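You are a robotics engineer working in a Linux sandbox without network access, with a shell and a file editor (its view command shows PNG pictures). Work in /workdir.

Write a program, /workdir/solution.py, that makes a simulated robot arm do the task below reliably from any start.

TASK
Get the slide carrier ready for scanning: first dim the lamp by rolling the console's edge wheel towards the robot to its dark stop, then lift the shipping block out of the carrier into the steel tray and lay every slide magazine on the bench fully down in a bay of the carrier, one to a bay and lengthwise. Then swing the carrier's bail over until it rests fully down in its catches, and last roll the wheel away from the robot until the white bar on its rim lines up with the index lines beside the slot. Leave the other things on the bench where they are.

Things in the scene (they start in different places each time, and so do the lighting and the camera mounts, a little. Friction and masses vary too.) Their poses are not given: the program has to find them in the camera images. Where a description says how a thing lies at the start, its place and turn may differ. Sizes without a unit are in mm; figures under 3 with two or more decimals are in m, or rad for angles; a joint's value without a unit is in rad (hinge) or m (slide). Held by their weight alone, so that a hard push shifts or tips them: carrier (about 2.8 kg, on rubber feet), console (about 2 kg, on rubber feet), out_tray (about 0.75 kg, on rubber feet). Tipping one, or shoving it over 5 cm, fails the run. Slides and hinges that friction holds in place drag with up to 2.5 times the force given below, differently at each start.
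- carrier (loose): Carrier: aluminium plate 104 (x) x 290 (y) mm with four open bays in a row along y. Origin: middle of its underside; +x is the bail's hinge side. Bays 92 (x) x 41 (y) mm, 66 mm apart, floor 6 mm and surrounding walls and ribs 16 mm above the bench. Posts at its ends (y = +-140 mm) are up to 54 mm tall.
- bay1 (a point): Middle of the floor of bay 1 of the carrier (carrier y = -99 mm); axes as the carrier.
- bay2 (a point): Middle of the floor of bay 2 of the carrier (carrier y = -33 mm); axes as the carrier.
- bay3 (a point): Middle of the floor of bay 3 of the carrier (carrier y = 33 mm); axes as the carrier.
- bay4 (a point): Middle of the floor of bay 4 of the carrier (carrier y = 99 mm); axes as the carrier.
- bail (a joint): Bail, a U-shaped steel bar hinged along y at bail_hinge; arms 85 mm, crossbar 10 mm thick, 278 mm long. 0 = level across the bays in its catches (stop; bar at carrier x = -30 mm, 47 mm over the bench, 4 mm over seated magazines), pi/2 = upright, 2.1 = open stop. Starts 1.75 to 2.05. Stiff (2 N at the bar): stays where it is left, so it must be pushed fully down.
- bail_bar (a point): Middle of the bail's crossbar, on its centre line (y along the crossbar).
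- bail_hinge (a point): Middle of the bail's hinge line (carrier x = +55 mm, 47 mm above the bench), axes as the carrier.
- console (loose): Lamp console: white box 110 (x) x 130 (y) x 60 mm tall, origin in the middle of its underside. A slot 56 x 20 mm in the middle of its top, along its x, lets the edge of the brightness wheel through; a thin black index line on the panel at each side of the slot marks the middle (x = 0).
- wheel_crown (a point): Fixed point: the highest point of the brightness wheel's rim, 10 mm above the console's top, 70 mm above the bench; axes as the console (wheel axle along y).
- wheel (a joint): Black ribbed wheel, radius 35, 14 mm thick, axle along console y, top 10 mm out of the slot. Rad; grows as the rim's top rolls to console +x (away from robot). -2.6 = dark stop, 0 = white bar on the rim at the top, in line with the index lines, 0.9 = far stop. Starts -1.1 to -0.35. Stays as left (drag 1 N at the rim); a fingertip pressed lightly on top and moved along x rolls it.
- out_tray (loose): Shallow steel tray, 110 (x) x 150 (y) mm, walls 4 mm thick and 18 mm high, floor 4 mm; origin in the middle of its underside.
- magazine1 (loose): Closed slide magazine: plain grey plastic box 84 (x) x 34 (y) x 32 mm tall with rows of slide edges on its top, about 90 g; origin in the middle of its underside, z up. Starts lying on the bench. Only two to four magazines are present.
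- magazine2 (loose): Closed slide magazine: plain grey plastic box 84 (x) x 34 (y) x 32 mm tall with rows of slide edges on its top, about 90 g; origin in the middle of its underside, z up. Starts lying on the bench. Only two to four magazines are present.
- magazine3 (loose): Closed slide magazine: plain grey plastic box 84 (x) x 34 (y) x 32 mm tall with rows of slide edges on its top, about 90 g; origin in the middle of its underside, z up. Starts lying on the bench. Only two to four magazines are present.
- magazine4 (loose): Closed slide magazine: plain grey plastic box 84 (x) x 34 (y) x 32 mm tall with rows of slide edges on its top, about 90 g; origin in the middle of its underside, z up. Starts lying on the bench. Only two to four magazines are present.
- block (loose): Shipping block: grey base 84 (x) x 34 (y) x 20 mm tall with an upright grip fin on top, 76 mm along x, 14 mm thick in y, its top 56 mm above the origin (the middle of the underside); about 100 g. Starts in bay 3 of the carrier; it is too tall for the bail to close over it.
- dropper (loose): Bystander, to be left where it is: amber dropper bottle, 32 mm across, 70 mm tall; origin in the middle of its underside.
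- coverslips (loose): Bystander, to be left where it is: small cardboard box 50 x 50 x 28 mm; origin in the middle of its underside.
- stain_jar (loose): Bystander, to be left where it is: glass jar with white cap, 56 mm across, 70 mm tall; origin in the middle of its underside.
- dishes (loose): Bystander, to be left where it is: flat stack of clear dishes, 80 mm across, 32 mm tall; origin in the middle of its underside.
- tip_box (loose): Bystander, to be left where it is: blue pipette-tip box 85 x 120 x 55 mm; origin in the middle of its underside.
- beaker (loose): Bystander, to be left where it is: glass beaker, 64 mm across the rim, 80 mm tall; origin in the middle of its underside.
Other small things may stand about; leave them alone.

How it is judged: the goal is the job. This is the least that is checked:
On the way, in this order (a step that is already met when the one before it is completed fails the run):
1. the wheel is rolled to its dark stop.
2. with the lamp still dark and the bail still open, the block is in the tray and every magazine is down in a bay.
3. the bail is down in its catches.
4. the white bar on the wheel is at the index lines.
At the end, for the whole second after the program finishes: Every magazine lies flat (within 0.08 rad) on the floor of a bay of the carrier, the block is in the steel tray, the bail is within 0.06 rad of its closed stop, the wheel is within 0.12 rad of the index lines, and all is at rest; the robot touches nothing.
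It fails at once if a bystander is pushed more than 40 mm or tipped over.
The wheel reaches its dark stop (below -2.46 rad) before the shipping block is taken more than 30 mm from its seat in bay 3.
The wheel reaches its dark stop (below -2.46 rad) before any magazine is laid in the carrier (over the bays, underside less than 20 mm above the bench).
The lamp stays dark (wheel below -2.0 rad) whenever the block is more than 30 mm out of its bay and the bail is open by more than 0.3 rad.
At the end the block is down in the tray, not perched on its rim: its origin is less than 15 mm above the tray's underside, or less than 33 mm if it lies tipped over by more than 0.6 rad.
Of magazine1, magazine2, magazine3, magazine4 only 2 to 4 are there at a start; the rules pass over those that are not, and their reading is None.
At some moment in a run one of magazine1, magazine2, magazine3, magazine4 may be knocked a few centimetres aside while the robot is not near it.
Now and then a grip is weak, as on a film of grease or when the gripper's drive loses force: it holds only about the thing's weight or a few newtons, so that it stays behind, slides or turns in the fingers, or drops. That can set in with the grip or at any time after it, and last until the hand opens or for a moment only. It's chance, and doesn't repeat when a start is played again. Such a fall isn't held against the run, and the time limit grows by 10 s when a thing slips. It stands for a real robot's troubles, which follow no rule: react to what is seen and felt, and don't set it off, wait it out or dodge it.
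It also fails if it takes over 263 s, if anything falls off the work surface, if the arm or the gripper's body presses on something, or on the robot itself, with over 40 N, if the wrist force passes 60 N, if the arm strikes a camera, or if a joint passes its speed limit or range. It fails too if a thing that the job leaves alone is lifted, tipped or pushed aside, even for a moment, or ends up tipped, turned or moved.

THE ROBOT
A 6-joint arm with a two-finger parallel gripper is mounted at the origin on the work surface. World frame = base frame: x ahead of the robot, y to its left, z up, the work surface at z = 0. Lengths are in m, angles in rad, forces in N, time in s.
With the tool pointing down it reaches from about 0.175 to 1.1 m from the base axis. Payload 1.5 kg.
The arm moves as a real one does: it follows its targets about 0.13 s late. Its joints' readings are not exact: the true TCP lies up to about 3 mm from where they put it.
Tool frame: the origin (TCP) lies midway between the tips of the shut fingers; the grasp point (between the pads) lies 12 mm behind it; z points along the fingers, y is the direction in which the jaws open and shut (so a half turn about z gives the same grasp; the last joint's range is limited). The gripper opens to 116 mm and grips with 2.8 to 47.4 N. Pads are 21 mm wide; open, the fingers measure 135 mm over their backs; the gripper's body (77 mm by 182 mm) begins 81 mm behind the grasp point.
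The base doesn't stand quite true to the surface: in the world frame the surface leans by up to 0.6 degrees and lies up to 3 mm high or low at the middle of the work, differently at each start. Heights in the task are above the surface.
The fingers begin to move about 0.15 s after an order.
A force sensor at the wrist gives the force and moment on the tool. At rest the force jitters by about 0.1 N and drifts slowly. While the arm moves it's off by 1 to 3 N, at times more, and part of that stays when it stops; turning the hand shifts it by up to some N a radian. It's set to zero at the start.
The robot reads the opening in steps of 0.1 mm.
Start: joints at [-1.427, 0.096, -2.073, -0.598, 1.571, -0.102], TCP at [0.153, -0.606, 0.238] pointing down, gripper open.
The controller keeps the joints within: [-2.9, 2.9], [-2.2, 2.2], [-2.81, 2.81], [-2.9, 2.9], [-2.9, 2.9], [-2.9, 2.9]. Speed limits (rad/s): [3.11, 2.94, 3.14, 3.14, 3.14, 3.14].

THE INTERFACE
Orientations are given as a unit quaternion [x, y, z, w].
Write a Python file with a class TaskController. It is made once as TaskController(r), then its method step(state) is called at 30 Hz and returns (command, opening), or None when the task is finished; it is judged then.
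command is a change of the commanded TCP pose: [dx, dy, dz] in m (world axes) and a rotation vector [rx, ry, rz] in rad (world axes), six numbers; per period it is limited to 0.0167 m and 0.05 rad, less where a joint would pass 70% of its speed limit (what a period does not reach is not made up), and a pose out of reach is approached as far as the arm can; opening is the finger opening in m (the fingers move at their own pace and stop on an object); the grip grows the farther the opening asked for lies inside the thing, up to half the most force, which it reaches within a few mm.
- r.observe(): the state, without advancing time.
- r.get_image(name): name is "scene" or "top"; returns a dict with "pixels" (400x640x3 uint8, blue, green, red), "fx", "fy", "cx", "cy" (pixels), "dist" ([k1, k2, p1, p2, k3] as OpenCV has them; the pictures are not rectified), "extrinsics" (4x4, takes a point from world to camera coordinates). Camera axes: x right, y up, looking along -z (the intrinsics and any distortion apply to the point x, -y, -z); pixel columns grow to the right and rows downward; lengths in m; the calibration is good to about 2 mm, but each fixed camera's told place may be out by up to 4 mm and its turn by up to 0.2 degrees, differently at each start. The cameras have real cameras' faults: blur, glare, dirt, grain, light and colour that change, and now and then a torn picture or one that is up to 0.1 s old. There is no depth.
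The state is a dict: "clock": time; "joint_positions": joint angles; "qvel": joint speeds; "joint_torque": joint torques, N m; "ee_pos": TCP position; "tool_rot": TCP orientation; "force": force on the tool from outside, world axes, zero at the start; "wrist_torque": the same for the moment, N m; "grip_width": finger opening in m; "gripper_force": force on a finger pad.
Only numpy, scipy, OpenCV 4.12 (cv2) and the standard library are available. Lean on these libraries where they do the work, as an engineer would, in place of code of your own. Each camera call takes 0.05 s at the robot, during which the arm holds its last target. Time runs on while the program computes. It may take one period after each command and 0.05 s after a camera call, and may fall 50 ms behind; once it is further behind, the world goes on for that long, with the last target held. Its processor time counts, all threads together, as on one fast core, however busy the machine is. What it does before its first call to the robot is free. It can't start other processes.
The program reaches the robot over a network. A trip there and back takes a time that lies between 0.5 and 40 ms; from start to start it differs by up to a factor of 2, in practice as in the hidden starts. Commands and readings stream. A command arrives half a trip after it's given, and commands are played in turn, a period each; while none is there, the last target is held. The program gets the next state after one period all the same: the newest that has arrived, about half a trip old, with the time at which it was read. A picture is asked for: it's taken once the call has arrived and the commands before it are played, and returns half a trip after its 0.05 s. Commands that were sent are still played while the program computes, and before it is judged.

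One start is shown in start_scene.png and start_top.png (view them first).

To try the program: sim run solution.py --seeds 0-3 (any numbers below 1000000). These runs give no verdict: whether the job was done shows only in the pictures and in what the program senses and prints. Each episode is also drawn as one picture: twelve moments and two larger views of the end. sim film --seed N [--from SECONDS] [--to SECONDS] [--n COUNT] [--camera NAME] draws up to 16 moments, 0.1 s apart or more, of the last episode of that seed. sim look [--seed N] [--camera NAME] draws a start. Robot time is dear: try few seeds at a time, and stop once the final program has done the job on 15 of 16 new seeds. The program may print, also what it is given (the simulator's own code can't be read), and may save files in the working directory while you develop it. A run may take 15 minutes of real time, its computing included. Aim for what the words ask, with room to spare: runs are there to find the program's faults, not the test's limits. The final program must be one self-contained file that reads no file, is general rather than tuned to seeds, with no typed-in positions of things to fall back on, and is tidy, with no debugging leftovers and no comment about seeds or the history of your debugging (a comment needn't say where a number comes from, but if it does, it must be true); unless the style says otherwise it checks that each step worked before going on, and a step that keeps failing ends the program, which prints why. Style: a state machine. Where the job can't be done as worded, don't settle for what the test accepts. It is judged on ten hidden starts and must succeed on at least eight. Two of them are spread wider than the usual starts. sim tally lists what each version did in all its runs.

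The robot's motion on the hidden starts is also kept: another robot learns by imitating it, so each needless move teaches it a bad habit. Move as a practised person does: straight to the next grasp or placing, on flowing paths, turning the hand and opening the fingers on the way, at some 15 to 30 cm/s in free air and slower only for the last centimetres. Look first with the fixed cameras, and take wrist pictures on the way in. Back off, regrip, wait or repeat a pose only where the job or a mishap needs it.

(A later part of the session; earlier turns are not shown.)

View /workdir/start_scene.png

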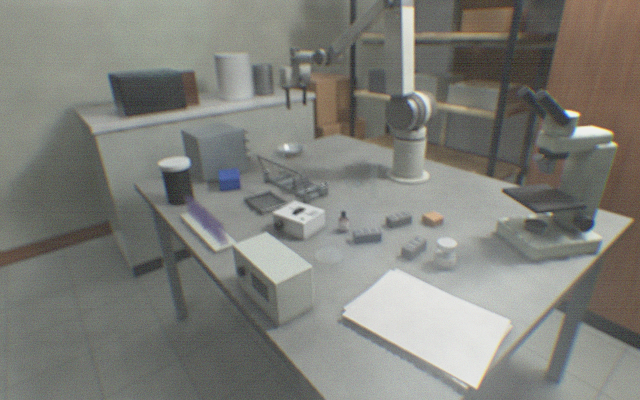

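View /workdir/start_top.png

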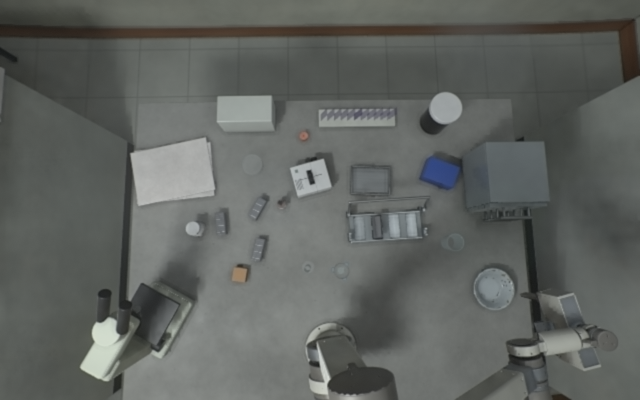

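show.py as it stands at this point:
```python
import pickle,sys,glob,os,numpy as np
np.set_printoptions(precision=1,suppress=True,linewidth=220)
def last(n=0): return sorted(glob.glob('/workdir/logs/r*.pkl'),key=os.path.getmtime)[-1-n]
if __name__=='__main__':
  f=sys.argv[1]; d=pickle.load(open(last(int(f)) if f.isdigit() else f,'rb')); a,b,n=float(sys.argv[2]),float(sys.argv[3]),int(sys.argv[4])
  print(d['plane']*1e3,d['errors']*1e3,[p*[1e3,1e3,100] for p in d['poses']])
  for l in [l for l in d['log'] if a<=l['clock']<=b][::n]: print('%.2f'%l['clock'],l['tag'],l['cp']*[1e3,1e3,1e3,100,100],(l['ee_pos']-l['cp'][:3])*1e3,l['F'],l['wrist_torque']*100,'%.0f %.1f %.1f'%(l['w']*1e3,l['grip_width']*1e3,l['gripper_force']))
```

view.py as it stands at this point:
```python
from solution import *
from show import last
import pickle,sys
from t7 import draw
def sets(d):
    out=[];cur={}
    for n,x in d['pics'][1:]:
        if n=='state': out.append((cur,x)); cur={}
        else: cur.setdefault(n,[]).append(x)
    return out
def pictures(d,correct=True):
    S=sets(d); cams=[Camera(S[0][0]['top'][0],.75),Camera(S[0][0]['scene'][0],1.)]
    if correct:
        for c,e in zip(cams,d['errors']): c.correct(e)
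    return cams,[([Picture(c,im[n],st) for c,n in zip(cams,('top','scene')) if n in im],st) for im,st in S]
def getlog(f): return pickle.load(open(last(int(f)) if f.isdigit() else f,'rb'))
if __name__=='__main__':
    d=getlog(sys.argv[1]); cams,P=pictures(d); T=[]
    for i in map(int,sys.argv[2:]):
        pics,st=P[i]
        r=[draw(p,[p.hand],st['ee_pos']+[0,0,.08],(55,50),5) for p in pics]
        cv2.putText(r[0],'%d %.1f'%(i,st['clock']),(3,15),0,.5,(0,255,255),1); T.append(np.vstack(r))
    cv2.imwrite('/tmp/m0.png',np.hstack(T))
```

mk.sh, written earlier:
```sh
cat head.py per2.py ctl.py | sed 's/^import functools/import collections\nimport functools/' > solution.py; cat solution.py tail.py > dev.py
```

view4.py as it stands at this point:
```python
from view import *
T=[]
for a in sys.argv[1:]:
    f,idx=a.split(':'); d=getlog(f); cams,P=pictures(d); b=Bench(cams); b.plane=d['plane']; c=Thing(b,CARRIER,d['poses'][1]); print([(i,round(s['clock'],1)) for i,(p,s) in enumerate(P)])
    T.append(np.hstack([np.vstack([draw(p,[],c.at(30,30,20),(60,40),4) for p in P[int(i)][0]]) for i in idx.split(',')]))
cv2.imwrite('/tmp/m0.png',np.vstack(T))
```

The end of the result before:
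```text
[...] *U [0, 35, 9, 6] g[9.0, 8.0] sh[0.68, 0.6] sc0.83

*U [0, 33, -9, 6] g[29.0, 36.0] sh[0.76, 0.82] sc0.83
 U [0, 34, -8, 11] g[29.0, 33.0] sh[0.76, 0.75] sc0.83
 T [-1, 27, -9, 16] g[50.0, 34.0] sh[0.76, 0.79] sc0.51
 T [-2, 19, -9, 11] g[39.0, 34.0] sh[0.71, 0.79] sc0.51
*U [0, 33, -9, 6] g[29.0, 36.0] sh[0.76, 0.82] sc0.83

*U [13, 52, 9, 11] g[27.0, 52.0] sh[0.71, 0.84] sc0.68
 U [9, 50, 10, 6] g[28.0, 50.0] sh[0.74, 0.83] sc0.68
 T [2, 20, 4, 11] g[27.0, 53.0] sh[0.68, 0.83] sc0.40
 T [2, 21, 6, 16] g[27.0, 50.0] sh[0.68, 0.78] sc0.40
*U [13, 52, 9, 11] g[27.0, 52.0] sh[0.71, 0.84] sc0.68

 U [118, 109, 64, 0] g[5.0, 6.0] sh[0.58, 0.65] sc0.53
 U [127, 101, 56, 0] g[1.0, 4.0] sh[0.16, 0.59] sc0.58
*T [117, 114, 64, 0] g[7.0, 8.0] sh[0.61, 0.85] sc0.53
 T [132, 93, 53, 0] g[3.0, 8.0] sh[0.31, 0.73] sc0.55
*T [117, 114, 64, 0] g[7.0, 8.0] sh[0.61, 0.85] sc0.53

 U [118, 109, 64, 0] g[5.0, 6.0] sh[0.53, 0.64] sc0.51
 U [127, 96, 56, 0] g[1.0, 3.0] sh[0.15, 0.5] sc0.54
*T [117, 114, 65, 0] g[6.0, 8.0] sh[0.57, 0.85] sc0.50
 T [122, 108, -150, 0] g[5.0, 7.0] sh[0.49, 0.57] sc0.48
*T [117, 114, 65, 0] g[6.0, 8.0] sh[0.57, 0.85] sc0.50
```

```bash
cd /workdir && export OMP_NUM_THREADS=1 OPENBLAS_NUM_THREADS=1; python3 show.py logs/r223250_7911.pkl 17.4 20.1 4;  python3 show.py logs/r223250_7911.pkl 40.2 42 3; cat > wv.py <<'E'
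from view import *
T=[]
for f in sys.argv[1:]:
    d=getlog(f); cams,P=pictures(d); b=Bench(cams); b.plane=d['plane']; b.console=Thing(b,CONSOLE,d['poses'][0])
    for pics,st in P:
        if len(pics)==1:
            a=b.find_wheel_bar(pics[0]); z=12; o=draw(pics[0],[],b.console.at(0,0,65),(13,13),z); u0=cams[0].project(b.console.at(0,0,65)).astype(int)-13
            for p,c in [(b.console.at(0,y,60),(0,255,0)) for y in (-30,-15,15,30)]+[(b.console.at(0,0,70),(255,0,0))]+([(b.console.at(35*np.sin(a),0,35+35*np.cos(a)),(0,0,255))] if a is not None else []):
                cv2.circle(o,np.round((cams[0].project(p)-u0+.5)*z-.5).astype(int),2,c,-1)
            cv2.putText(o,'%s %.3f'%(f[-9:-4],9 if a is None else a),(3,15),0,.5,(0,0,255),1); T.append(o)
T+=[0*T[0]]*(-len(T)%6)
cv2.imwrite('/tmp/m0.png',np.vstack([np.hstack(T[i:i+6]) for i in range(0,len(T),6)]))
E
python3 wv.py logs/r221997_6590.pkl logs/r222008_6592.pkl logs/r222020_6593.pkl logs/r223161_5358.pkl
```

View /tmp/m0.png

```text
[ 0.4 -3.1  2.9] [[-1.7 -2.9  1.5  2.8 -2.7 -2.3]
 [ 0.6  1.  -3.4 -2.9  1.5 -0.1]] [array([646.3,  80.7,  13.6]), array([ 409.2, -266.2,   -0.3]), array([ 644.3, -157.7,   -1.2]), array([533.9, 208.6, -30.4]), array([380.3, 272.4,  27.7]), array([480.5, 392.4, -37.9]), array([445.8, -41.1, -23.4])]
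17.41 pick_block/take/travel [470.9  93.4 159.5  -0.9   0. ] [-0.9  1.2  0.3] [ 0.3 -0.3  0.5] [ 1.1 -2.4 -2. ] 5 5.0 0.0
17.54 pick_block/take/travel [474.1  79.1 159.4  -0.9   0. ] [-4.1 15.3  0.4] [0.2 0.2 0.4] [ 5.6 -1.6 -0.8] 5 5.0 0.0
17.68 pick_block/take/travel [480.5  51.1 159.3  -1.    0. ] [-8.7 33.3 -0. ] [0.5 0.  0. ] [ 7.8 -1.2 -1.4] 5 5.0 0.0
17.81 pick_block/take/travel [488.7  15.1 159.2  -7.7   0. ] [-13.   43.7  -1.7] [-0.4 -0.  -0.5] [ 4.6 -0.1 -0.9] 102 5.0 0.0
17.94 pick_block/take/travel [496.9 -20.9 159.  -22.1   0. ] [-13.4  45.   -2. ] [ 0.5 -0.1 -0.2] [ 1.6 -2.4  0.5] 102 5.0 0.0
18.07 pick_block/take/travel [504.2 -52.8 158.9 -38.7   0. ] [-12.2  40.8  -1.8] [ 0.9 -0.5  0. ] [-0.2 -2.9 -1.1] 102 15.0 0.0
18.21 pick_block/take/travel [511.  -82.7 158.7 -55.2   0. ] [-11.4  37.6  -1.9] [-0.3 -0.7  0.8] [-1.1 -3.  -2.1] 102 32.1 0.0
18.34 pick_block/take/travel [ 518.3 -114.5  158.6  -71.7    0. ] [-11.7  39.4  -1.9] [-0.4 -0.1  0.1] [ 0.6 -2.2 -2.5] 102 49.5 0.0
18.48 pick_block/take/travel [ 524.1 -140.1  154.6  -82.9    0. ] [-10.3  34.3   2. ] [ 1.  -0.   0.3] [ 0.3 -3.8 -1. ] 102 67.0 0.0
18.61 pick_block/take/travel [ 526.7 -151.4  137.2  -89.3    0. ] [-5.6 17.6 17.3] [ 0.5 -0.5  0.6] [-5.4 -1.6 -0.6] 102 84.5 0.0
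18.74 pick_block/take/travel [ 526.9 -152.2  105.4  -93.2    0. ] [-1.2  3.2 36.2] [-0.3  0.3 -0.1] [-1.8  3.6 -1.2] 102 99.7 0.0
18.88 pick_block/take/travel [ 526.9 -152.2   80.2  -93.2    0. ] [ 4.1 -1.8 37. ] [-1.5  0.1  3. ] [-12.4  57.6  -8.7] 102 101.9 1.2
19.01 pick_block/take/travel [ 526.9 -152.2   65.   -93.2    0. ] [ 2.4 -1.  22.1] [-0.3  0.2 -1.5] [-0.5  0.1 -1.9] 102 102.0 0.0
19.14 pick_block/take/travel [ 526.9 -152.2   55.2  -93.2    0. ] [ 1.6 -0.7 13.8] [ 0.2 -0.5 -0.9] [-0.3 -0.7  1.5] 102 102.0 0.0
19.27 pick_block/take/travel [ 526.9 -152.2   48.3  -93.2    0. ] [ 1.7 -0.8 10.4] [-0. -0.  0.] [-0.3 -0.3  1.1] 102 102.0 0.0
19.41 pick_block/take/travel [ 526.9 -152.2   43.2  -93.2    0. ] [ 1.1 -0.5  8. ] [ 0.4 -0.1 -0.2] [-0.1 -1.3  0.2] 102 102.0 0.0
19.54 pick_block/take/travel [ 526.9 -152.2   39.3  -93.2    0. ] [ 0.7 -0.3  6.2] [-0.2 -0.1 -0.1] [ 0.9 -0.4 -0.8] 102 102.0 0.0
19.68 pick_block/take/travel [ 526.9 -152.2   35.9  -93.2    0. ] [ 0.3 -0.7  5.3] [-0.2  0.2  0.2] [-1.1 -2.8 -0.1] 102 102.0 0.0
19.81 pick_block/take/travel [ 526.9 -152.2   32.4  -93.2    0. ] [ 0.2 -0.9  5.2] [-0.2  0.4  0.2] [ 0.1 -2.7 -2.3] 102 102.0 0.0
19.94 pick_block/take/travel/ease_off/wait [ 526.9 -152.2   37.5  -93.2    0. ] [ 0.7 -0.6 -2.9] [ 2.1  3.5 10.8] [ 74.5   1.2 -15.1] 102 102.0 0.0
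20.07 back_off/travel [ 526.9 -152.2   41.5  -93.2    0. ] [ 1.  -0.7 -6. ] [0.4 0.6 2.8] [12.8  2.9 -1.8] 102 102.0 0.0
[ 0.4 -3.1  2.9] [[-1.7 -2.9  1.5  2.8 -2.7 -2.3]
 [ 0.6  1.  -3.4 -2.9  1.5 -0.1]] [array([646.3,  80.7,  13.6]), array([ 409.2, -266.2,   -0.3]), array([ 644.3, -157.7,   -1.2]), array([533.9, 208.6, -30.4]), array([380.3, 272.4,  27.7]), array([480.5, 392.4, -37.9]), array([445.8, -41.1, -23.4])]
40.22 pick_block/take/travel [ 540.8 -146.9   47.9   64.    30. ] [1.2 0.2 4.9] [-0.1 -0.2  0. ] [ 13.  -19.7  -0.9] 52 52.0 0.0
40.32 pick_block/take/travel [ 540.2 -147.4   45.4   64.    30. ] [1.2 0.2 4.8] [ 0.2  0.1 -0.1] [ 15.5 -16.9  -0.9] 52 52.0 0.0
40.42 pick_block/take/travel [ 539.6 -147.8   43.    64.    30. ] [1.1 0.2 4.7] [-0.1  0.2 -0.3] [ 14.4 -18.7  -1.2] 52 52.0 0.0
40.52 pick_block/take/travel [ 539.  -148.3   40.5   64.    30. ] [1.1 0.2 4.7] [ 0.1 -0.2 -0.2] [ 15.4 -18.   -1.4] 52 52.0 0.0
40.62 pick_block/take/travel [ 538.4 -148.7   38.    64.    30. ] [1.  0.2 4.7] [ 0.1 -0.3 -0. ] [ 15.6 -18.2  -1.8] 52 52.0 0.0
40.72 pick_block/take/travel [ 537.8 -149.2   35.6   64.    30. ] [1.  0.2 4.7] [-0.3  0.3  0. ] [ 15.6 -17.9  -2.2] 52 52.0 0.0
40.82 pick_block/take/travel [ 537.5 -149.4   34.6   64.    30. ] [ 0.7 -0.1  3.2] [0.  0.  0.1] [ 15.2 -18.4  -1.5] 52 52.0 0.0
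40.92 pick_block/take/travel [ 537.5 -149.4   34.6   64.    30. ] [-0.  -0.4  1.1] [-0.2  0.1  0. ] [ 15.6 -19.5  -0.1] 52 52.0 0.0
41.02 pick_block/take/wait [ 537.5 -149.4   34.6   64.    30. ] [-0.3 -0.4  0.5] [-0.1 -0.1 -0.1] [ 16.1 -18.3  -2.6] 5 52.0 0.0
41.12 pick_block/take/wait [ 537.5 -149.4   34.6   64.    30. ] [-0.2 -0.5  0.5] [-0.  -0.2  0.1] [ 15.6 -18.5  -2.3] 5 52.0 0.0
41.32 pick_block/take/fingers_still [ 537.5 -149.4   34.6   64.    30. ] [-0.2 -0.5  0.5] [ 0.  -0.   0.1] [ 15.4 -19.2  -1.4] 5 33.5 0.0
41.42 pick_block/take/fingers_still [ 537.5 -149.4   34.6   64.    30. ] [-0.1 -0.5  0.5] [-0.2  0.2  0.1] [ 16.  -18.8  -3.4] 5 20.6 0.1
41.52 place_block/lower/travel [ 537.5 -149.4   35.3   64.    30. ] [ 0.4 -1.1  0.3] [-2.   0.6  8.5] [-24.6  41.8 -15.4] 5 16.5 23.7
41.62 place_block/lower/travel [ 537.7 -149.2   42.3   64.    30. ] [ 0.3 -1.2 -6.7] [-2.   0.8  8.7] [-22.7  42.7 -15. ] 5 16.5 24.0
41.72 place_block/lower/travel [ 540.2 -147.4   57.    64.    30. ] [ -1.9  -3.1 -20. ] [ 0.  -0.3  6.8] [-33.7   6.3  -2.8] 5 15.3 21.1
41.82 place_block/lower/travel/halt [ 543.8 -144.7   71.8   64.    30. ] [ -8.3  -4.9 -28.2] [ 0.2 -0.2 -0.1] [ 14.  -20.4  -1.6] 5 6.9 0.0
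41.92 place_block/lower/travel/halt [ 545.6 -143.4   78.9   63.9   30. ] [-11.1  -5.4 -22.4] [ 0.4  0.2 -0.5] [ 14.1 -16.1  -1.1] 5 5.3 0.0
```

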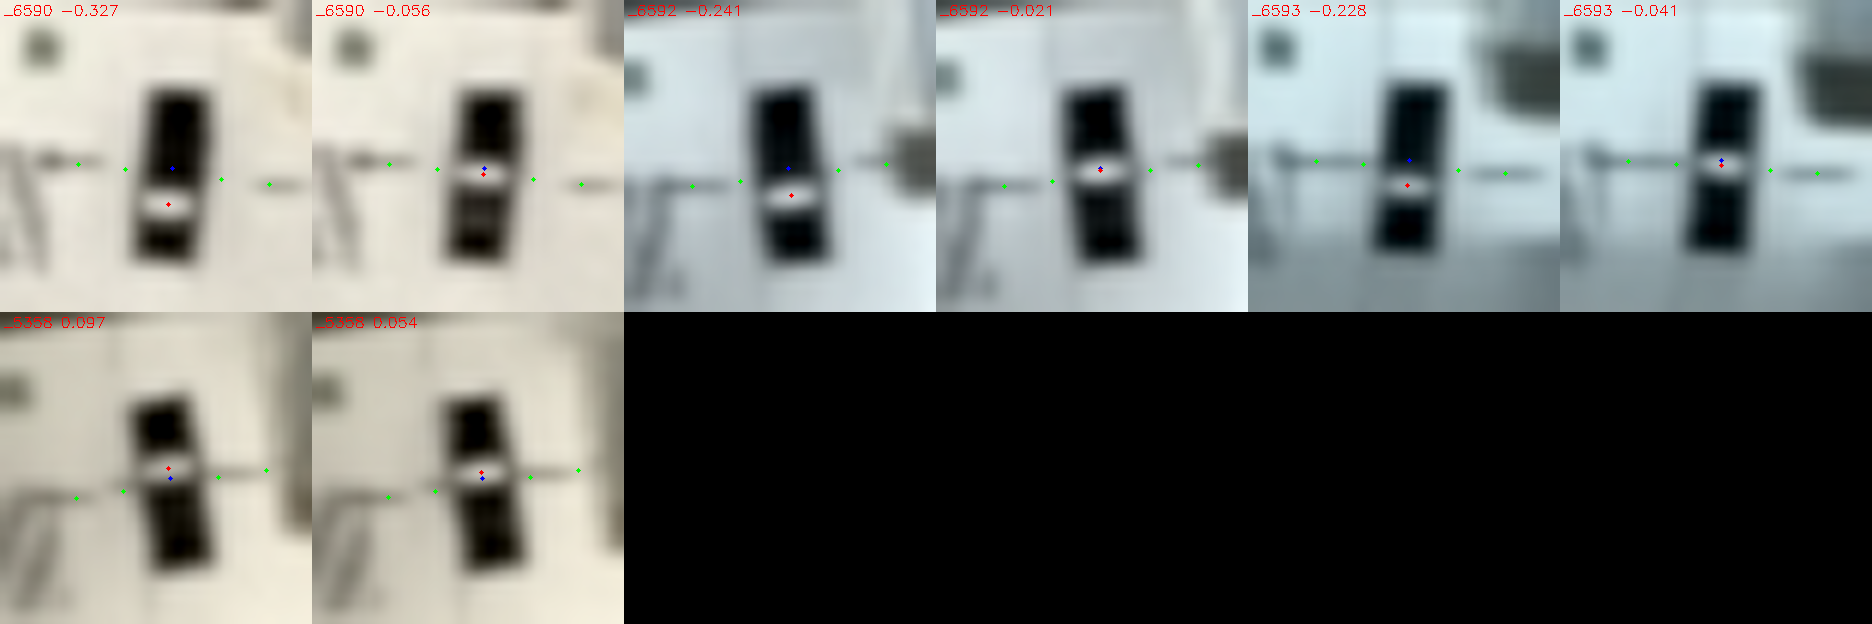

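```bash
cd /workdir && cat mk.sh && sh mk.sh && wc -l head.py per2.py mot.py ctl.py tail.py && cat head.py mot.py tail.py
```

```bash
cd /workdir && sed -n 1,420p ctl.py
```

```bash
cd /workdir && sed -n 421,900p ctl.py
```

```bash
cd /workdir && sed -n 1,450p per2.py
```

```bash
cd /workdir && sed -n 451,1000p per2.py
```

```text
cat head.py per2.py mot.py ctl.py | sed 's/^import functools/import collections\nimport contextlib\nimport functools/' > solution.py; cat solution.py tail.py > dev.py
    7 head.py
  719 per2.py
  173 mot.py
  604 ctl.py
   44 tail.py
 1547 total
"""Gets the slide carrier ready for scanning.

Things are found in the two fixed cameras by a coarse search for their outlines and a fine fit of box
models. The cameras are calibrated as the job goes on, against each other, the hand and what it touches.
A state machine does the job; each state is a generator that yields once per control period and returns
the next state.
"""


# ---------------------------------------------------------------- moving the hand

PERIOD = 1 / 30
SPEED, TURN_SPEED, ACCELERATION = 0.28, 1.25, 0.8
FINGER = 10.5  # half the width of a fingertip, mm
SENSOR = 0.25  # from the force sensor to the underside of what the fingers hold, m
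TOUCH = 1.2  # the lightest touch that stands out from the force sensor's errors, N


def orientation(pose):
    """The hand points down, its jaws along y turned by yaw, its body leaning towards x by lean."""
    return Rotation.from_euler("ZYX", [pose[3], pose[4], np.pi])


def rounded(corners, radius):
    """Points 1 mm apart along the path through `corners`, which are rounded, and their distances along it."""
    corners = np.array(corners)
    corners = corners[np.r_[True, np.linalg.norm(np.diff(corners, axis=0), axis=1) > 0.1 * MM]]
    t = np.linspace(0, 1, 60)[:, None]
    parts = [corners[:1]]
    for i in range(1, len(corners) - 1):
        legs = corners[[i - 1, i + 1]] - corners[i]
        lengths = np.linalg.norm(legs, axis=1)
        cut = np.minimum(radius, lengths * [0.7 if i == 1 else 0.5, 0.7 if i == len(corners) - 2 else 0.5])
        first, last = corners[i] + legs * (np.minimum(cut, 2 * cut.min()) / lengths)[:, None]
        parts.append((1 - t) ** 2 * first + 2 * t * (1 - t) * corners[i] + t ** 2 * last)
    points = np.vstack([*parts, corners[-1:]])
    length = np.r_[0, np.cumsum(np.linalg.norm(np.diff(points, axis=0), axis=1))]
    even = np.linspace(0, max(length[-1], 1e-6), int(length[-1] / MM) + 5)
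    return np.column_stack([np.interp(even, length, column) for column in points.T]), even


def trajectory(start, via, goal, radius, speed, landing, overrun):
    """One pose for each period. The hand turns in the middle of the way, and if `landing` is given,
    slows down to that speed for the last `overrun` m."""
    points, length = rounded([p[:3] for p in (start, *via, goal)], radius)
    step, total = length[1], length[-1]
    begin, end = min(0.04, 0.2 * total), total - min(0.09, 0.3 * total)
    t = np.clip((length - begin) / (end - begin), 0, 1)
    poses = np.c_[points, start[3:] + np.outer(t * t * (3 - 2 * t), goal[3:] - start[3:])]
    bend = np.r_[0, np.linalg.norm(np.diff(points, 2, axis=0), axis=1), 0] / step ** 2
    turning = np.linalg.norm(np.gradient(poses[:, 3:], step, axis=0), axis=1)
    limit = np.minimum(speed, np.minimum(np.sqrt(1.4 * ACCELERATION / (bend + 1e-6)), TURN_SPEED / (turning + 1e-6)))
    if landing:
        to_go = np.maximum(total - overrun - length, 0)
        limit = np.minimum(limit, landing + 1.9 * to_go + 25 * to_go ** 2)
    limit[[0, -1]] = 0.005
    gain = 2 * ACCELERATION * length
    square = np.minimum.accumulate(limit ** 2 - gain) + gain
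    pace = np.sqrt(np.minimum.accumulate((square + gain)[::-1])[::-1] - gain)
    times = np.r_[0, np.cumsum(2 * step / (pace[1:] + pace[:-1]))]
    ticks = np.linspace(0, times[-1], int(times[-1] / PERIOD) + 2)[1:]
    return np.column_stack([np.interp(ticks, times, column) for column in poses.T])


# A touch: the fingertips' height when it began, and where it bore then, relative to them; their height
# when it became firm, if it did, and whether it was more from the side than from below.
Contact = collections.namedtuple("Contact", "first lever firm sideways")


class Mishap(Exception):
    """A step did not work out."""


class Dropped(Mishap):
    """The fingers have lost what they held."""


class Hand:
    """The commanded pose and opening, the latest readings, and the moves built on them."""

    def __init__(self, state):
        self.state = state
        self.sent_position, self.sent_orientation = np.array(state["ee_pos"]), Rotation.from_quat(state["tool_rot"])
        self.pose = np.r_[self.sent_position, self.sent_orientation.as_euler("ZYX")[0], 0.0]
        self.opening = state["grip_width"]
        self.held_width, self.slipped = None, False
        self.zero = np.zeros(6)

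    def command(self):
        wanted = orientation(self.pose)
        shift, twist = self.pose[:3] - self.sent_position, (wanted * self.sent_orientation.inv()).as_rotvec()
        shift, twist = (v * min(1, most / (np.linalg.norm(v) + 1e-12)) for v, most in ((shift, 0.016), (twist, 0.048)))
        self.sent_position = self.sent_position + shift
        self.sent_orientation = Rotation.from_rotvec(twist) * self.sent_orientation
        return np.r_[shift, twist], float(self.opening)

    @property
    def position(self):
        return np.array(self.state["ee_pos"])

    @property
    def wrench(self):
        return np.r_[self.state["force"], self.state["wrist_torque"]] - self.zero

    @property
    def force(self):
        return self.wrench[:3]

    def wait(self, seconds):
        for _ in range(round(seconds / PERIOD)):
            yield

    def travel(self, poses, radius=0.06, speed=SPEED, landing=0.0, overrun=0.0, touch=None, most=15.0, opening=None):
        """Follows a path, and takes up `opening` once under way. With `touch` (N), stops when the end of
        the path meets something, and returns that contact."""
        path = trajectory(self.pose, poses[:-1], poses[-1], radius, speed, landing, overrun)
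        start, load, felt = self.position, np.linalg.norm(self.force), []
        for pose in [*path, *[path[-1]] * (5 if touch else 0)]:
            self.pose = pose.copy()
            gone = np.linalg.norm(self.position - start)
            if opening is not None and gone > 0.03:
                self.opening = opening
            yield
            if self.held_width:
                self.slipped |= self.state["gripper_force"] < 14
                if self.state["grip_width"] < self.held_width - 4 * MM:
                    self.held_width = None
                    yield from self.halt(path, pose)
                    raise Dropped("it slipped out of the fingers")
            force = np.linalg.norm(self.force)
            leaving = load > TOUCH and gone < 2.5 * MM
            arriving = touch and not leaving and np.linalg.norm(self.position - path[-1, :3]) < overrun + 10 * MM
            felt = [*felt, (self.position[2], self.wrench)] if arriving and self.force[2] > TOUCH else []
            sideways = np.hypot(*self.force[:2]) > max(self.force[2], 4)
            if arriving and (self.force[2] > touch or sideways):
                firm = self.position[2]
                yield from self.ease_off(1.5 * MM)
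                return self.contact(felt or [(firm, self.wrench)], firm, sideways)
            if force > most + (load + 10) * (load > TOUCH and gone < 6 * MM):
                yield from self.ease_off(4 * MM)
                raise Mishap("the hand ran into something")
            if force < (0.7 if arriving else 2.5):
                self.zero += 0.1 * self.wrench
        return self.contact(felt, None, False) if felt else None

    def contact(self, felt, firm, sideways):
        force, moment = np.mean([wrench for _, wrench in felt[:5]], 0).reshape(2, 3)
        moment = moment - np.cross(orientation(self.pose).apply(SENSOR * UP), force)
        return Contact(felt[0][0], np.cross(UP, moment) / max(force[2], TOUCH), firm, sideways)

    def ease_off(self, back):
        """Stops at a contact. The joints stick, so the load only comes off if the order is for a step back."""
        away = self.force / np.linalg.norm(self.force)
        if away[2] > 0.7:
            self.pose[2] = self.position[2] + back
        else:
            self.pose[:3] = self.position + back * away
        yield from self.wait(0.1)
        self.pose[2] = self.position[2]

    def halt(self, path, pose):
        """Brakes along the path; but at once if it leads down, where a fallen load may lie."""
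        if self.position[2] > pose[2] + 1.5 * MM:
            self.pose[:3] = self.position + 5 * MM * UP
            yield from self.wait(0.2)
            return
        index = np.abs(path - pose).sum(1).argmin()
        for ahead in np.cumsum(np.linspace(0.85, 0.15, 6)):
            self.pose = np.array([np.interp(index + ahead, np.arange(len(path)), column) for column in path.T])
            yield

    def fingers_still(self):
        """Waits until the fingers have stopped."""
        for _ in range(45):
            before = self.state["grip_width"]
            yield
            if abs(self.state["grip_width"] - before) < 0.4 * MM:
                return




import pickle, os, time
_Base = TaskController
class TaskController(_Base):
    def __init__(self, r):
        self.log=[]; self.pics=[]; self.cur=''; self.said=[]
        outer=self
        class Spy:
            def observe(s): 
                st=r.observe(); outer.pics.append(('state',st)); return st
            def get_image(s,n):
                im=r.get_image(n); outer.pics.append((n,im)); return im
        super().__init__(Spy())
    def say(self,t):
        self.said.append((self.hand.state['clock'],t)); super().say(t)
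    def step(self, st):
        try: c=super().step(st)
        except Exception:
            import traceback; traceback.print_exc(file=__import__('sys').stdout); c=None
        if c is not None: c=self.fault(c,st)
        h=self.hand; g=self.machine; names=[]
        while g is not None and hasattr(g,'gi_yieldfrom'): names.append(g.__name__); g=g.gi_yieldfrom
        self.log.append(dict(st,cp=h.pose.copy(),w=h.opening,tag='/'.join(names[1:]),F=h.force.copy()))
        if c is None:
            b=self.bench; f='logs/r%d_%d.pkl'%(time.time()%1e6,os.getpid())
            hs=[(b.cameras.index(cam),p,cam.project(p)-uv,1/np.linalg.norm(w,axis=0)) for cam,i,p,uv,w in b.sightings if i<0]
            pickle.dump(dict(log=self.log,pics=self.pics,said=self.said,plane=b.plane,errors=b.errors,poses=[t.pose for t in b.landmarks],hs=hs,touches=b.touches,light=b.light,cases=getattr(self,'cases',None)),open(f,'wb')); print(f)
        return c
    def place_magazine(self):
        if FAULTS and FAULTS[0][1].startswith('off'):
            o=FAULTS.pop(0)[1]; self.say('FAULT '+o); self.held=self.held+np.r_[eval(o[3:]),0]*MM; self.fired=True
        return (yield from super().place_magazine())
    def fault(self,c,st):
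        g=self.machine.gi_yieldfrom; name=g.__name__ if g is not None else ''
        if g is not getattr(self,'g',None): self.g=g; self.t0=st['clock']; self.p0=np.array(st['ee_pos']); self.fired=False
        if FAULTS and FAULTS[0][0]==name and self.hand.held_width and not self.fired:
            b=self.bench; p=np.array(st['ee_pos']); cx,cy=b.carrier.local(p); t=st['clock']-self.t0; z=self.altitude(); gone=np.linalg.norm(p[:2]-self.p0[:2])*1e3
            if FAULTS[0][1].startswith('off'):
                pass
            elif eval(FAULTS[0][1]): self.say('FAULT '+FAULTS.pop(0)[1]); self.until=st['clock']+.2; self.w=self.hand.held_width+.002; self.fired=True
        if st['clock']<getattr(self,'until',0): return c[0],self.w
        return c
FAULTS=[]
```

```text
# ---------------------------------------------------------------- choosing a grasp

# Pose of the hand, its opening on the way in and the width it should find (mm), and the room it has (mm).
Grasp = collections.namedtuple("Grasp", "pose opening width room")
AMPLE = 7.0


def room(pose, opening, obstacles):
    """Least distance (mm) from obstacle points to what the hand and its load sweep, moving along the fingers."""
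    local = orientation(pose).inv().apply(obstacles - pose[:3]) / MM
    overhead = obstacles[:, 2] > 85 * MM
    parts = ((local, 55, [FINGER, opening / 2 + 9.5, 55]), (local[overhead], 55, [44, opening / 2, 55]), (local, 153, [30, 91, 50]))
    return min(np.linalg.norm(np.maximum(abs(points + [0, 0, behind]) - half, 0), axis=1).min(initial=99)
               for points, behind, half in parts)


def best_grasp(thing, obstacles, width, height, yaw, options):
    """The first of `options` (lean, offset along the fingers' x, spare opening, offset along their y) to
    have ample room, or failing that the one with the most."""
    grasps = []
    for lean, along, spare, across in options:
        tips = thing.at(z=thing.rest + height + 8 * abs(np.sin(lean))) + turn(yaw) @ [along * MM, across * MM, 0]
        pose = np.r_[tips, yaw, lean]
        grasps.append(Grasp(pose, width + spare, width, min(room(pose, width + spare, obstacles), spare / 2 - across)))
        if grasps[-1].room >= AMPLE:
            break
    return max(grasps, key=lambda grasp: round(grasp.room))


def nearest_yaw(yaw, other):
    """The equivalent of the grasp's `yaw` that lies nearest to `other`."""
    return (yaw - other + np.pi / 2) % np.pi - np.pi / 2 + other


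# ---------------------------------------------------------------- the job

LOW_FLIGHT, HIGH_FLIGHT = 92, 158  # mm above the bench: over the bottles and the console; over the open bail
MAGAZINE_GRIP, BLOCK_GRIP = 15.5, 32  # height of the fingertips above the underside of the thing held, mm
PRESS = 7.0  # on the wheel, N
STROKE = 25.5  # how far the fingertip goes to either side of the wheel's crown, mm
SAG = 2 * MM  # how much deeper the soft corner of a fingertip sinks into the rim than its flat
TRACTION = 0.96  # share of the fingertip's travel that the rim follows
HANDOVER = 0.62  # the bail's angle at which the fingers change from pushing it to pressing on it
ROLL = 1.1  # turned by this much, a magazine set down falls onto its next face
LEANS = (0, -0.3, 0.3, -0.6, 0.6)
TRIES = 5


def rim_contact(u):
    """With the fingertip u mm from the crown: the rim's angle under it, and how far it has rolled the wheel."""
    flat = np.clip(u, -FINGER, FINGER)
    angle = np.arcsin(np.clip((u - flat) / WHEEL_RADIUS, -0.9, 0.9))
    return angle, angle + flat / WHEEL_RADIUS


class TaskController:
    def __init__(self, r):
        cv2.setNumThreads(1)
        self.robot = r
        self.hand = Hand(r.observe())
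        self.bench = self.block = self.wheel_angle = None
        self.magazines, self.seated, self.decoys, self.free_bays = [], [], [], list(BAYS)
        self.home = self.usual_stripes = None  # of the magazines as first seen
        self.held = self.pick_place = None  # the middle of the load in the hand's axes; where it was taken
        self.bend = 0.06
        self.roll, self.rolling = 0.0, False
        self.lost_at, self.stayed = None, False
        self.failures = collections.Counter()
        self.machine = self.run()

    def step(self, state):
        self.hand.state = state
        try:
            next(self.machine)
        except StopIteration:
            return None
        return self.hand.command()

    def run(self):
        fallbacks = {self.pick_block: self.find_block, self.place_block: self.find_block, self.check_wheel: self.set_wheel}
        fallbacks |= dict.fromkeys((self.pick_magazine, self.place_magazine, self.shift_magazine, self.feel_magazine), self.find_magazine)
        state = self.survey
        while state:
            try:
                state = yield from state()
            except Mishap as mishap:
                self.say(f"{state.__name__}: {mishap}")
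                step = state, len(self.seated)
                self.failures[step] += 1
                dropped = isinstance(mishap, Dropped)
                if dropped or self.hand.held_width:
                    self.lost_at = self.hand.position
                self.stayed = dropped and np.linalg.norm(self.lost_at - self.pick_place) < 0.06
                yield from self.back_off()
                if self.failures[step] >= TRIES:
                    self.say(f"giving up: {state.__name__} failed {TRIES} times")
                    return
                if not self.hand.held_width:
                    state = fallbacks.get(state, state)
        self.say("done")

    # -- helpers

    def say(self, text):
        print(f"{self.hand.state['clock']:6.1f} s  {text}")

    def look(self, frames=1, cameras=2):
        shots = [[self.robot.get_image(name) for _ in range(frames)] for name in ("top", "scene")[:cameras]]
        if self.bench is None:
            self.bench = Bench([Camera(shots[0][0], blur=0.75), Camera(shots[1][0], blur=1.0)])
        state = self.robot.observe()
        return [Picture(camera, s, state) for camera, s in zip(self.bench.cameras, shots)]

    def calibrate(self, pictures):
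        self.bench.sight_hand(pictures)
        self.bench.adjust()

    def above(self, place, mm):
        return np.r_[place[:2], self.bench.height(place) + mm * MM, place[3:]]

    def altitude(self):
        """Height of the fingertips above the bench, mm."""
        return (self.hand.position[2] - self.bench.height(self.hand.position)) / MM

    def route(self, goal, hang=0.0):
        """Way up from here, across and down to `goal`, for a load that hangs `hang` mm below the fingertips."""
        carrier, bail, start = self.bench.carrier, self.bench.bail_angle, self.hand.pose
        reach = 45 if hang else 20

        def meets_bail(places):
            x, y = np.vstack([carrier.local(np.linspace(a, b, 60)) for a, b in zip(places, places[1:])]).T
            return bail > 0.3 and ((abs(y) < 185) & (x > HINGE[0] - 3 - reach) & (x < bail_bar(bail)[0] + 8 + reach)).any()

        places = [start[:2], goal[:2]]
        ends = carrier.local(np.array(places))
        if meets_bail(places):
            side = np.sign(ends[abs(ends[:, 1]).argmax(), 1])
            detour = [places[0], carrier.at(-10, side * 200)[:2], places[1]]
            if abs(ends[:, 1]).max() > 185 and not meets_bail(detour):
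                places = detour
        # Swing round the base rather than cutting in towards it, where glassware may stand.
        line = np.vstack([np.linspace(a, b, 30) for a, b in zip(places, places[1:])])
        radii = np.linalg.norm(line, axis=1)
        least = min(radii[0], radii[-1], 0.45)
        if radii.min() < least - 0.015:
            places.insert(radii.argmin() // 30 + 1, line[radii.argmin()] * least / radii.min())
        height = (HIGH_FLIGHT if meets_bail(places) else LOW_FLIGHT) + hang
        if np.linalg.norm(goal[:2] - start[:2]) < 0.02 and abs(goal[3:] - start[3:]).max() < 0.3:
            height = max(self.altitude(), (goal[2] - self.bench.height(goal)) / MM + 25)
        way = [self.above(place, height) for place in places]
        first = self.way_out(height) if start[2] < way[0][2] else []
        last = [] if goal[2] > way[-1][2] else [way[-1] if hang else self.along_fingers(goal, height)]
        return [*first, *way[1:-1], *last, goal]

    def along_fingers(self, pose, mm):
        """The pose reached by drawing back along the fingers to `mm` above the bench."""
        back = orientation(pose).apply(UP)
        return pose + np.r_[back * (self.above(pose, mm)[2] - pose[2]) / back[2], 0, 0]

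    def way_out(self, mm):
        """Way up to `mm` above the bench: clear of a bay's walls first, then back along the fingers."""
        clear = self.hand.pose + np.r_[12 * MM * UP, 0, 0]
        return [clear, self.along_fingers(clear, mm)] if clear[4] and clear[2] < (mm - 20) * MM else [self.above(clear, mm)]

    def back_off(self):
        """After a mishap: lets go of a load that is near the ground, and draws back from any contact."""
        hand = self.hand
        if hand.held_width and self.altitude() + self.held_middle(hand.pose)[2] / MM < 60:
            yield from self.release(hand.held_width / MM + 14)
        if self.bench and (self.altitude() < 60 or np.linalg.norm(hand.force) > 3):
            with contextlib.suppress(Mishap):
                yield from hand.travel([self.along_fingers(hand.pose, self.altitude() + 25)], speed=0.15)

    # -- grasping

    def others(self, thing):
        return [other for other in (self.block, *self.magazines, *self.seated) if other is not thing]

    def side_grasp(self, thing, obstacles, width, height):
        """A grasp across the thing: off its middle, or leaning, if something is in the way."""
        # A finger that gets there first pushes a thing on the open bench square with the pads.
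        openings = [(38, 0)] * thing.rough + [(22, 0 if thing.rest else 3.5), (14, 0), (8, 0)]
        options = [(lean / 10, along, *opening) for along in (0, -13, 13, -26, 26) for opening in openings for lean in range(-6, 7)]
        options.sort(key=lambda o: abs(o[0]) / 0.1 + 20 * (o[0] > 0) + abs(o[1]) / 11 - min(o[2], 28) / 3)
        return best_grasp(thing, obstacles, width, height, nearest_yaw(thing.pose[2], self.bench.carrier.pose[2]), options)

    def end_grasp(self, thing, obstacles, height, leans):
        options = [(lean, 0, spare, 0) for spare in (18, 10) for lean in leans]
        return best_grasp(thing, obstacles, 84, height, nearest_yaw(thing.pose[2] + np.pi / 2, self.hand.pose[3]), options)

    def take(self, thing, grasp, obstacles):
        """Goes to a grasp and shuts the fingers, looking at the hand meanwhile."""
        hand, bench = self.hand, self.bench
        self.lost_at = thing.at()
        tall = obstacles[obstacles[:, 2] > grasp.pose[2] + 0.02]
        self.bend = 0.03 if thing.covers(tall, 62, 45).any() else 0.06
        if np.linalg.norm(grasp.pose[:2] - hand.pose[:2]) < 0.1:
            hand.opening = grasp.opening * MM
            yield from hand.wait(0.23)
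            yield from hand.fingers_still()
        depth = thing.boxes()[..., 2].max() - grasp.pose[2]
        contact = yield from hand.travel(self.route(grasp.pose), self.bend, landing=0.026, overrun=depth + 1 * MM, touch=4, most=8,
                                         opening=grasp.opening * MM)
        if contact and contact.firm is not None:
            thing.bumps.append(hand.position + contact.lever)
            self.decoys += [thing] * thing.rough
            raise Mishap("a finger landed on something")
        hand.opening = (grasp.width - 9) * MM
        yield from hand.wait(0.17)
        pictures = self.look()
        self.calibrate(pictures)
        if not thing.rest:
            bench.remember(pictures, [thing, *self.magazines])
        yield
        yield from hand.fingers_still()
        width = hand.state["grip_width"] / MM
        if abs(width - grasp.width) > 3:
            self.decoys.append(thing)
            yield from self.release(grasp.opening)
            raise Mishap(f"the fingers shut to {width:.0f} mm instead of {grasp.width}")
        hand.held_width, hand.slipped = width * MM, False
        self.held = orientation(hand.pose).inv().apply(thing.at(z=thing.rest + 16) - hand.position) * [1, 0, 1]
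        thing.pose[:2] = (hand.position + self.held_middle(hand.pose))[:2]
        self.decoys = []
        self.pick_place = hand.position - thing.rest * MM * UP
        return width

    def held_middle(self, pose):
        """From the fingertips to the point 16 mm above the underside of the thing held."""
        return orientation(pose).apply(self.held)

    def pose_to_rest(self, spot, yaw, lean):
        """The hand's pose that has the thing held standing on `spot`."""
        pose = np.r_[spot + 16 * MM * UP, yaw, lean]
        pose[:3] -= self.held_middle(pose)
        return pose

    def lower(self, path, clear, touch=3.5):
        """Follows a path that ends where the load should come to rest, slowly for the last `clear` mm.
        Returns the contact, with its heights in mm above that end."""
        goal = path[-1] - np.r_[5 * MM * UP, 0, 0]
        contact = yield from self.hand.travel([*path[:-1], goal], self.bend, landing=0.016, overrun=(clear + 5) * MM, touch=touch)
        if not contact:
            raise Mishap("the load was not felt to land")
        first, firm = ((z - path[-1][2]) / MM if z is not None else None for z in (contact.first, contact.firm))
        return contact._replace(first=first, firm=firm)

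    def note_landing(self, contact, floor):
        """A load that has not shifted in the fingers stands as high here, on a `floor` mm thick, as where it was taken."""
        if abs(contact.first) < 3 and not self.hand.slipped:
            self.bench.note_touch(self.hand.position - floor * MM * UP, self.pick_place)

    def release(self, width, look=False):
        """Opens the fingers to `width` mm. With `look`, returns the next state, chosen from pictures taken meanwhile."""
        hand, state = self.hand, None
        hand.held_width, hand.opening = None, width * MM
        yield from hand.wait(0.1 if look and self.magazines else 0.23)
        if look and self.magazines:
            pictures = self.look()
            self.calibrate(pictures)
            state = self.next_magazine(pictures)
            yield
        yield from hand.fingers_still()
        return state or self.swing_bail

    def track(self, index, pictures):
        """Follows a magazine that may have been knocked aside. False if it has gone and cannot be found."""
        magazine = self.magazines[index]
        if False not in self.bench.still_there(magazine, pictures):
            return True
        for found in self.bench.find_magazines(pictures, magazine.pose, 0.12, self.others(magazine), count=3):
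            moved = np.linalg.norm(found.pose[:2] - magazine.pose[:2]) / MM
            if moved > 3:
                self.say(f"a magazine has moved by {moved:.0f} mm")
                self.magazines[index] = found
            return True
        self.lost_at, self.stayed = magazine.at(), False
        return False

    def next_magazine(self, pictures):
        """The state that deals with the next magazine, if one is left."""
        if not self.magazines:
            return self.swing_bail
        return self.pick_magazine if self.track(0, pictures) else self.find_magazine

    def relocate(self, thing, models):
        """Moves the arm out of the cameras' way and finds a thing again. Returns it and the pictures."""
        hand, bench, near = self.hand, self.bench, self.lost_at
        bearing = np.arctan2(near[1], near[0])
        first = 1 if bearing < 0.1 else -1
        for side, radius in ((first, 0.17), (-first, 0.3)):
            view = np.clip(bearing + 0.55 * side, -0.8, 0.75)
            view = np.r_[0.48 * turn(view)[:, 0], hand.pose[3], 0]
            yield from hand.travel(self.route(self.above(view, HIGH_FLIGHT)))
            yield from hand.wait(0.2)
            pictures = self.look(frames=2)
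            for index, magazine in enumerate(self.magazines):
                if magazine is not thing:
                    self.track(index, pictures)
            self.lost_at = near
            if thing not in self.decoys and len(thing.bumps) < 3 and bench.still_there(thing, pictures)[0]:
                return thing, pictures
            found = bench.search(models, pictures, near, radius, self.others(thing), self.decoys)
            if found:
                return found, pictures
        self.decoys = []
        raise Mishap("it is nowhere to be seen")

    # -- states: the first look

    def survey(self):
        pictures = self.look(frames=2)
        yield
        bench = self.bench
        missing = bench.find_fixtures(*pictures)
        self.magazines = bench.find_magazines(pictures)[:4]
        if missing or len(self.magazines) < 2:
            self.bench = None
            raise Mishap(f"cannot make out the {', '.join(missing) or 'magazines'}")
        for magazine in self.magazines:
            bench.enrol(magazine, magazine.matches)
        self.calibrate(pictures)
        self.magazines.sort(key=lambda m: np.linalg.norm(m.pose[:2] - bench.carrier.pose[:2]))
        self.home = np.mean([magazine.pose for magazine in self.magazines], 0)
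        self.usual_stripes = np.median([bench.stripes(magazine, 33) for magazine in self.magazines])
        self.block = Thing(bench, BLOCK + 6 * MM * UP, np.r_[bench.carrier.at(0, BLOCK_BAY)[:2], bench.carrier.pose[2]])
        self.block.pictures = pictures
        bench.remember(pictures, self.magazines)
        self.say(f"found {len(self.magazines)} magazines; the bail stands at {bench.bail_angle:.2f} rad")
        return self.dim_lamp

    # -- states: the wheel

    def wheel_pose(self, u, above=0.0):
        console = self.bench.console
        height = WHEEL_AXLE + WHEEL_RADIUS * np.cos(rim_contact(u)[0]) + above
        return np.r_[console.at(u, 0, height), console.pose[2], 0]

    def touch_wheel(self, u):
        """Sets the fingertip on the rim, `u` mm from its crown."""
        hand, landing = self.hand, self.wheel_pose(u, -8)
        if np.linalg.norm(hand.pose[:2] - landing[:2]) < 0.07:
            path = [self.above(hand.pose, 80), self.above(landing, 80), landing]
        else:
            path = self.route(landing)
        contact = yield from hand.travel(path, landing=0.02, overrun=9 * MM, touch=2.0, opening=0.0)
        if not contact or contact.firm is None:
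            self.calibrate(self.look())
            raise Mishap("the fingertip did not meet the wheel")

    def stroke(self, way, amount=np.inf):
        """Rolls the wheel with one stroke towards console +x (way = 1) or -x (-1), by `amount` rad at most.
        Returns how far it rolled and whether it met its stop."""
        hand, console = self.hand, self.bench.console
        u = console.local(hand.pose)[0]
        offset = np.r_[hand.pose[:2], hand.position[2] - 1.3 * MM, hand.pose[3:]] - self.wheel_pose(u)
        phase = rim_contact(console.local(hand.position)[0])[1]
        along = turn(console.pose[2])[:, 0]
        speed, crown, blocked, rolled = 0.0, [], 0, 0.0
        for _ in range(150):
            here = console.local(hand.position)[0]
            before, (angle, phase) = phase, rim_contact(here)
            ahead, up = hand.force @ along, hand.force[2]
            rolled += TRACTION * way * (phase - before) * (up > 1.5)
            drag = -way * (ahead * np.cos(angle) - up * np.sin(angle))
            blocked = blocked + 1 if drag > 3.0 + 0.17 * up else 0
            if up > 3 and abs(here) < FINGER - 3:
                crown.append(hand.position)
            left = min((amount - rolled) * WHEEL_RADIUS, STROKE - way * here) - 0.17 * speed
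            if blocked >= 4 or left < 0.3:
                break
            speed = min(speed + 8, 50, 7 + 4 * left)
            u += way * speed * PERIOD
            offset[2] += np.clip(2.5 * (up - PRESS), -15, 10) * MM * PERIOD
            sag = np.interp(u, (8, 16), (0, SAG))
            hand.pose = self.wheel_pose(u) + offset - np.r_[sag * UP, 0, 0]
            yield
        if len(crown) > 4:
            self.bench.note_touch(np.median(crown, 0) - (WHEEL_AXLE + WHEEL_RADIUS) * MM * UP)
        if blocked >= 4:
            hand.pose[:3] = hand.position + 5 * MM * UP
            return rolled, True
        return rolled + 0.17 * speed / WHEEL_RADIUS, False

    def dim_lamp(self):
        total = 0.0
        for _ in range(4):
            yield from self.touch_wheel(STROKE - 1.5)
            rolled, stopped = yield from self.stroke(-1)
            total += rolled
            if stopped and total > 1.3:
                self.wheel_angle = WHEEL_DARK
                self.say(f"the wheel met its dark stop after {total:.2f} rad")
                return self.pick_block
        raise Mishap("the wheel's dark stop was not felt")

    def set_wheel(self):
        for _ in range(4):
            way, amount = -np.sign(self.wheel_angle), abs(self.wheel_angle)
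            travel = amount * WHEEL_RADIUS
            yield from self.touch_wheel(-way * min(max(travel - FINGER, travel / 2), STROKE))
            rolled, _ = yield from self.stroke(way, amount)
            self.wheel_angle += way * rolled
            if abs(self.wheel_angle) < 0.1:
                break
        return self.check_wheel

    def check_wheel(self):
        hand, console = self.hand, self.bench.console
        aside = np.r_[console.pose[:2] + [-0.02, -0.13], hand.pose[2:]]
        yield from hand.travel([self.above(hand.pose, 105), self.above(aside, 130)])
        angle = self.bench.find_wheel_bar(self.look(frames=2, cameras=1)[0])
        self.say(f"wheel reckoned at {self.wheel_angle:+.3f}, seen at {angle}")
        if angle is not None and abs(angle) < 0.07:
            return None
        self.wheel_angle = -0.8 if angle is None else angle
        raise Mishap("the white bar does not show" if angle is None else f"the white bar is {angle:+.2f} rad off")

    # -- states: the block
```

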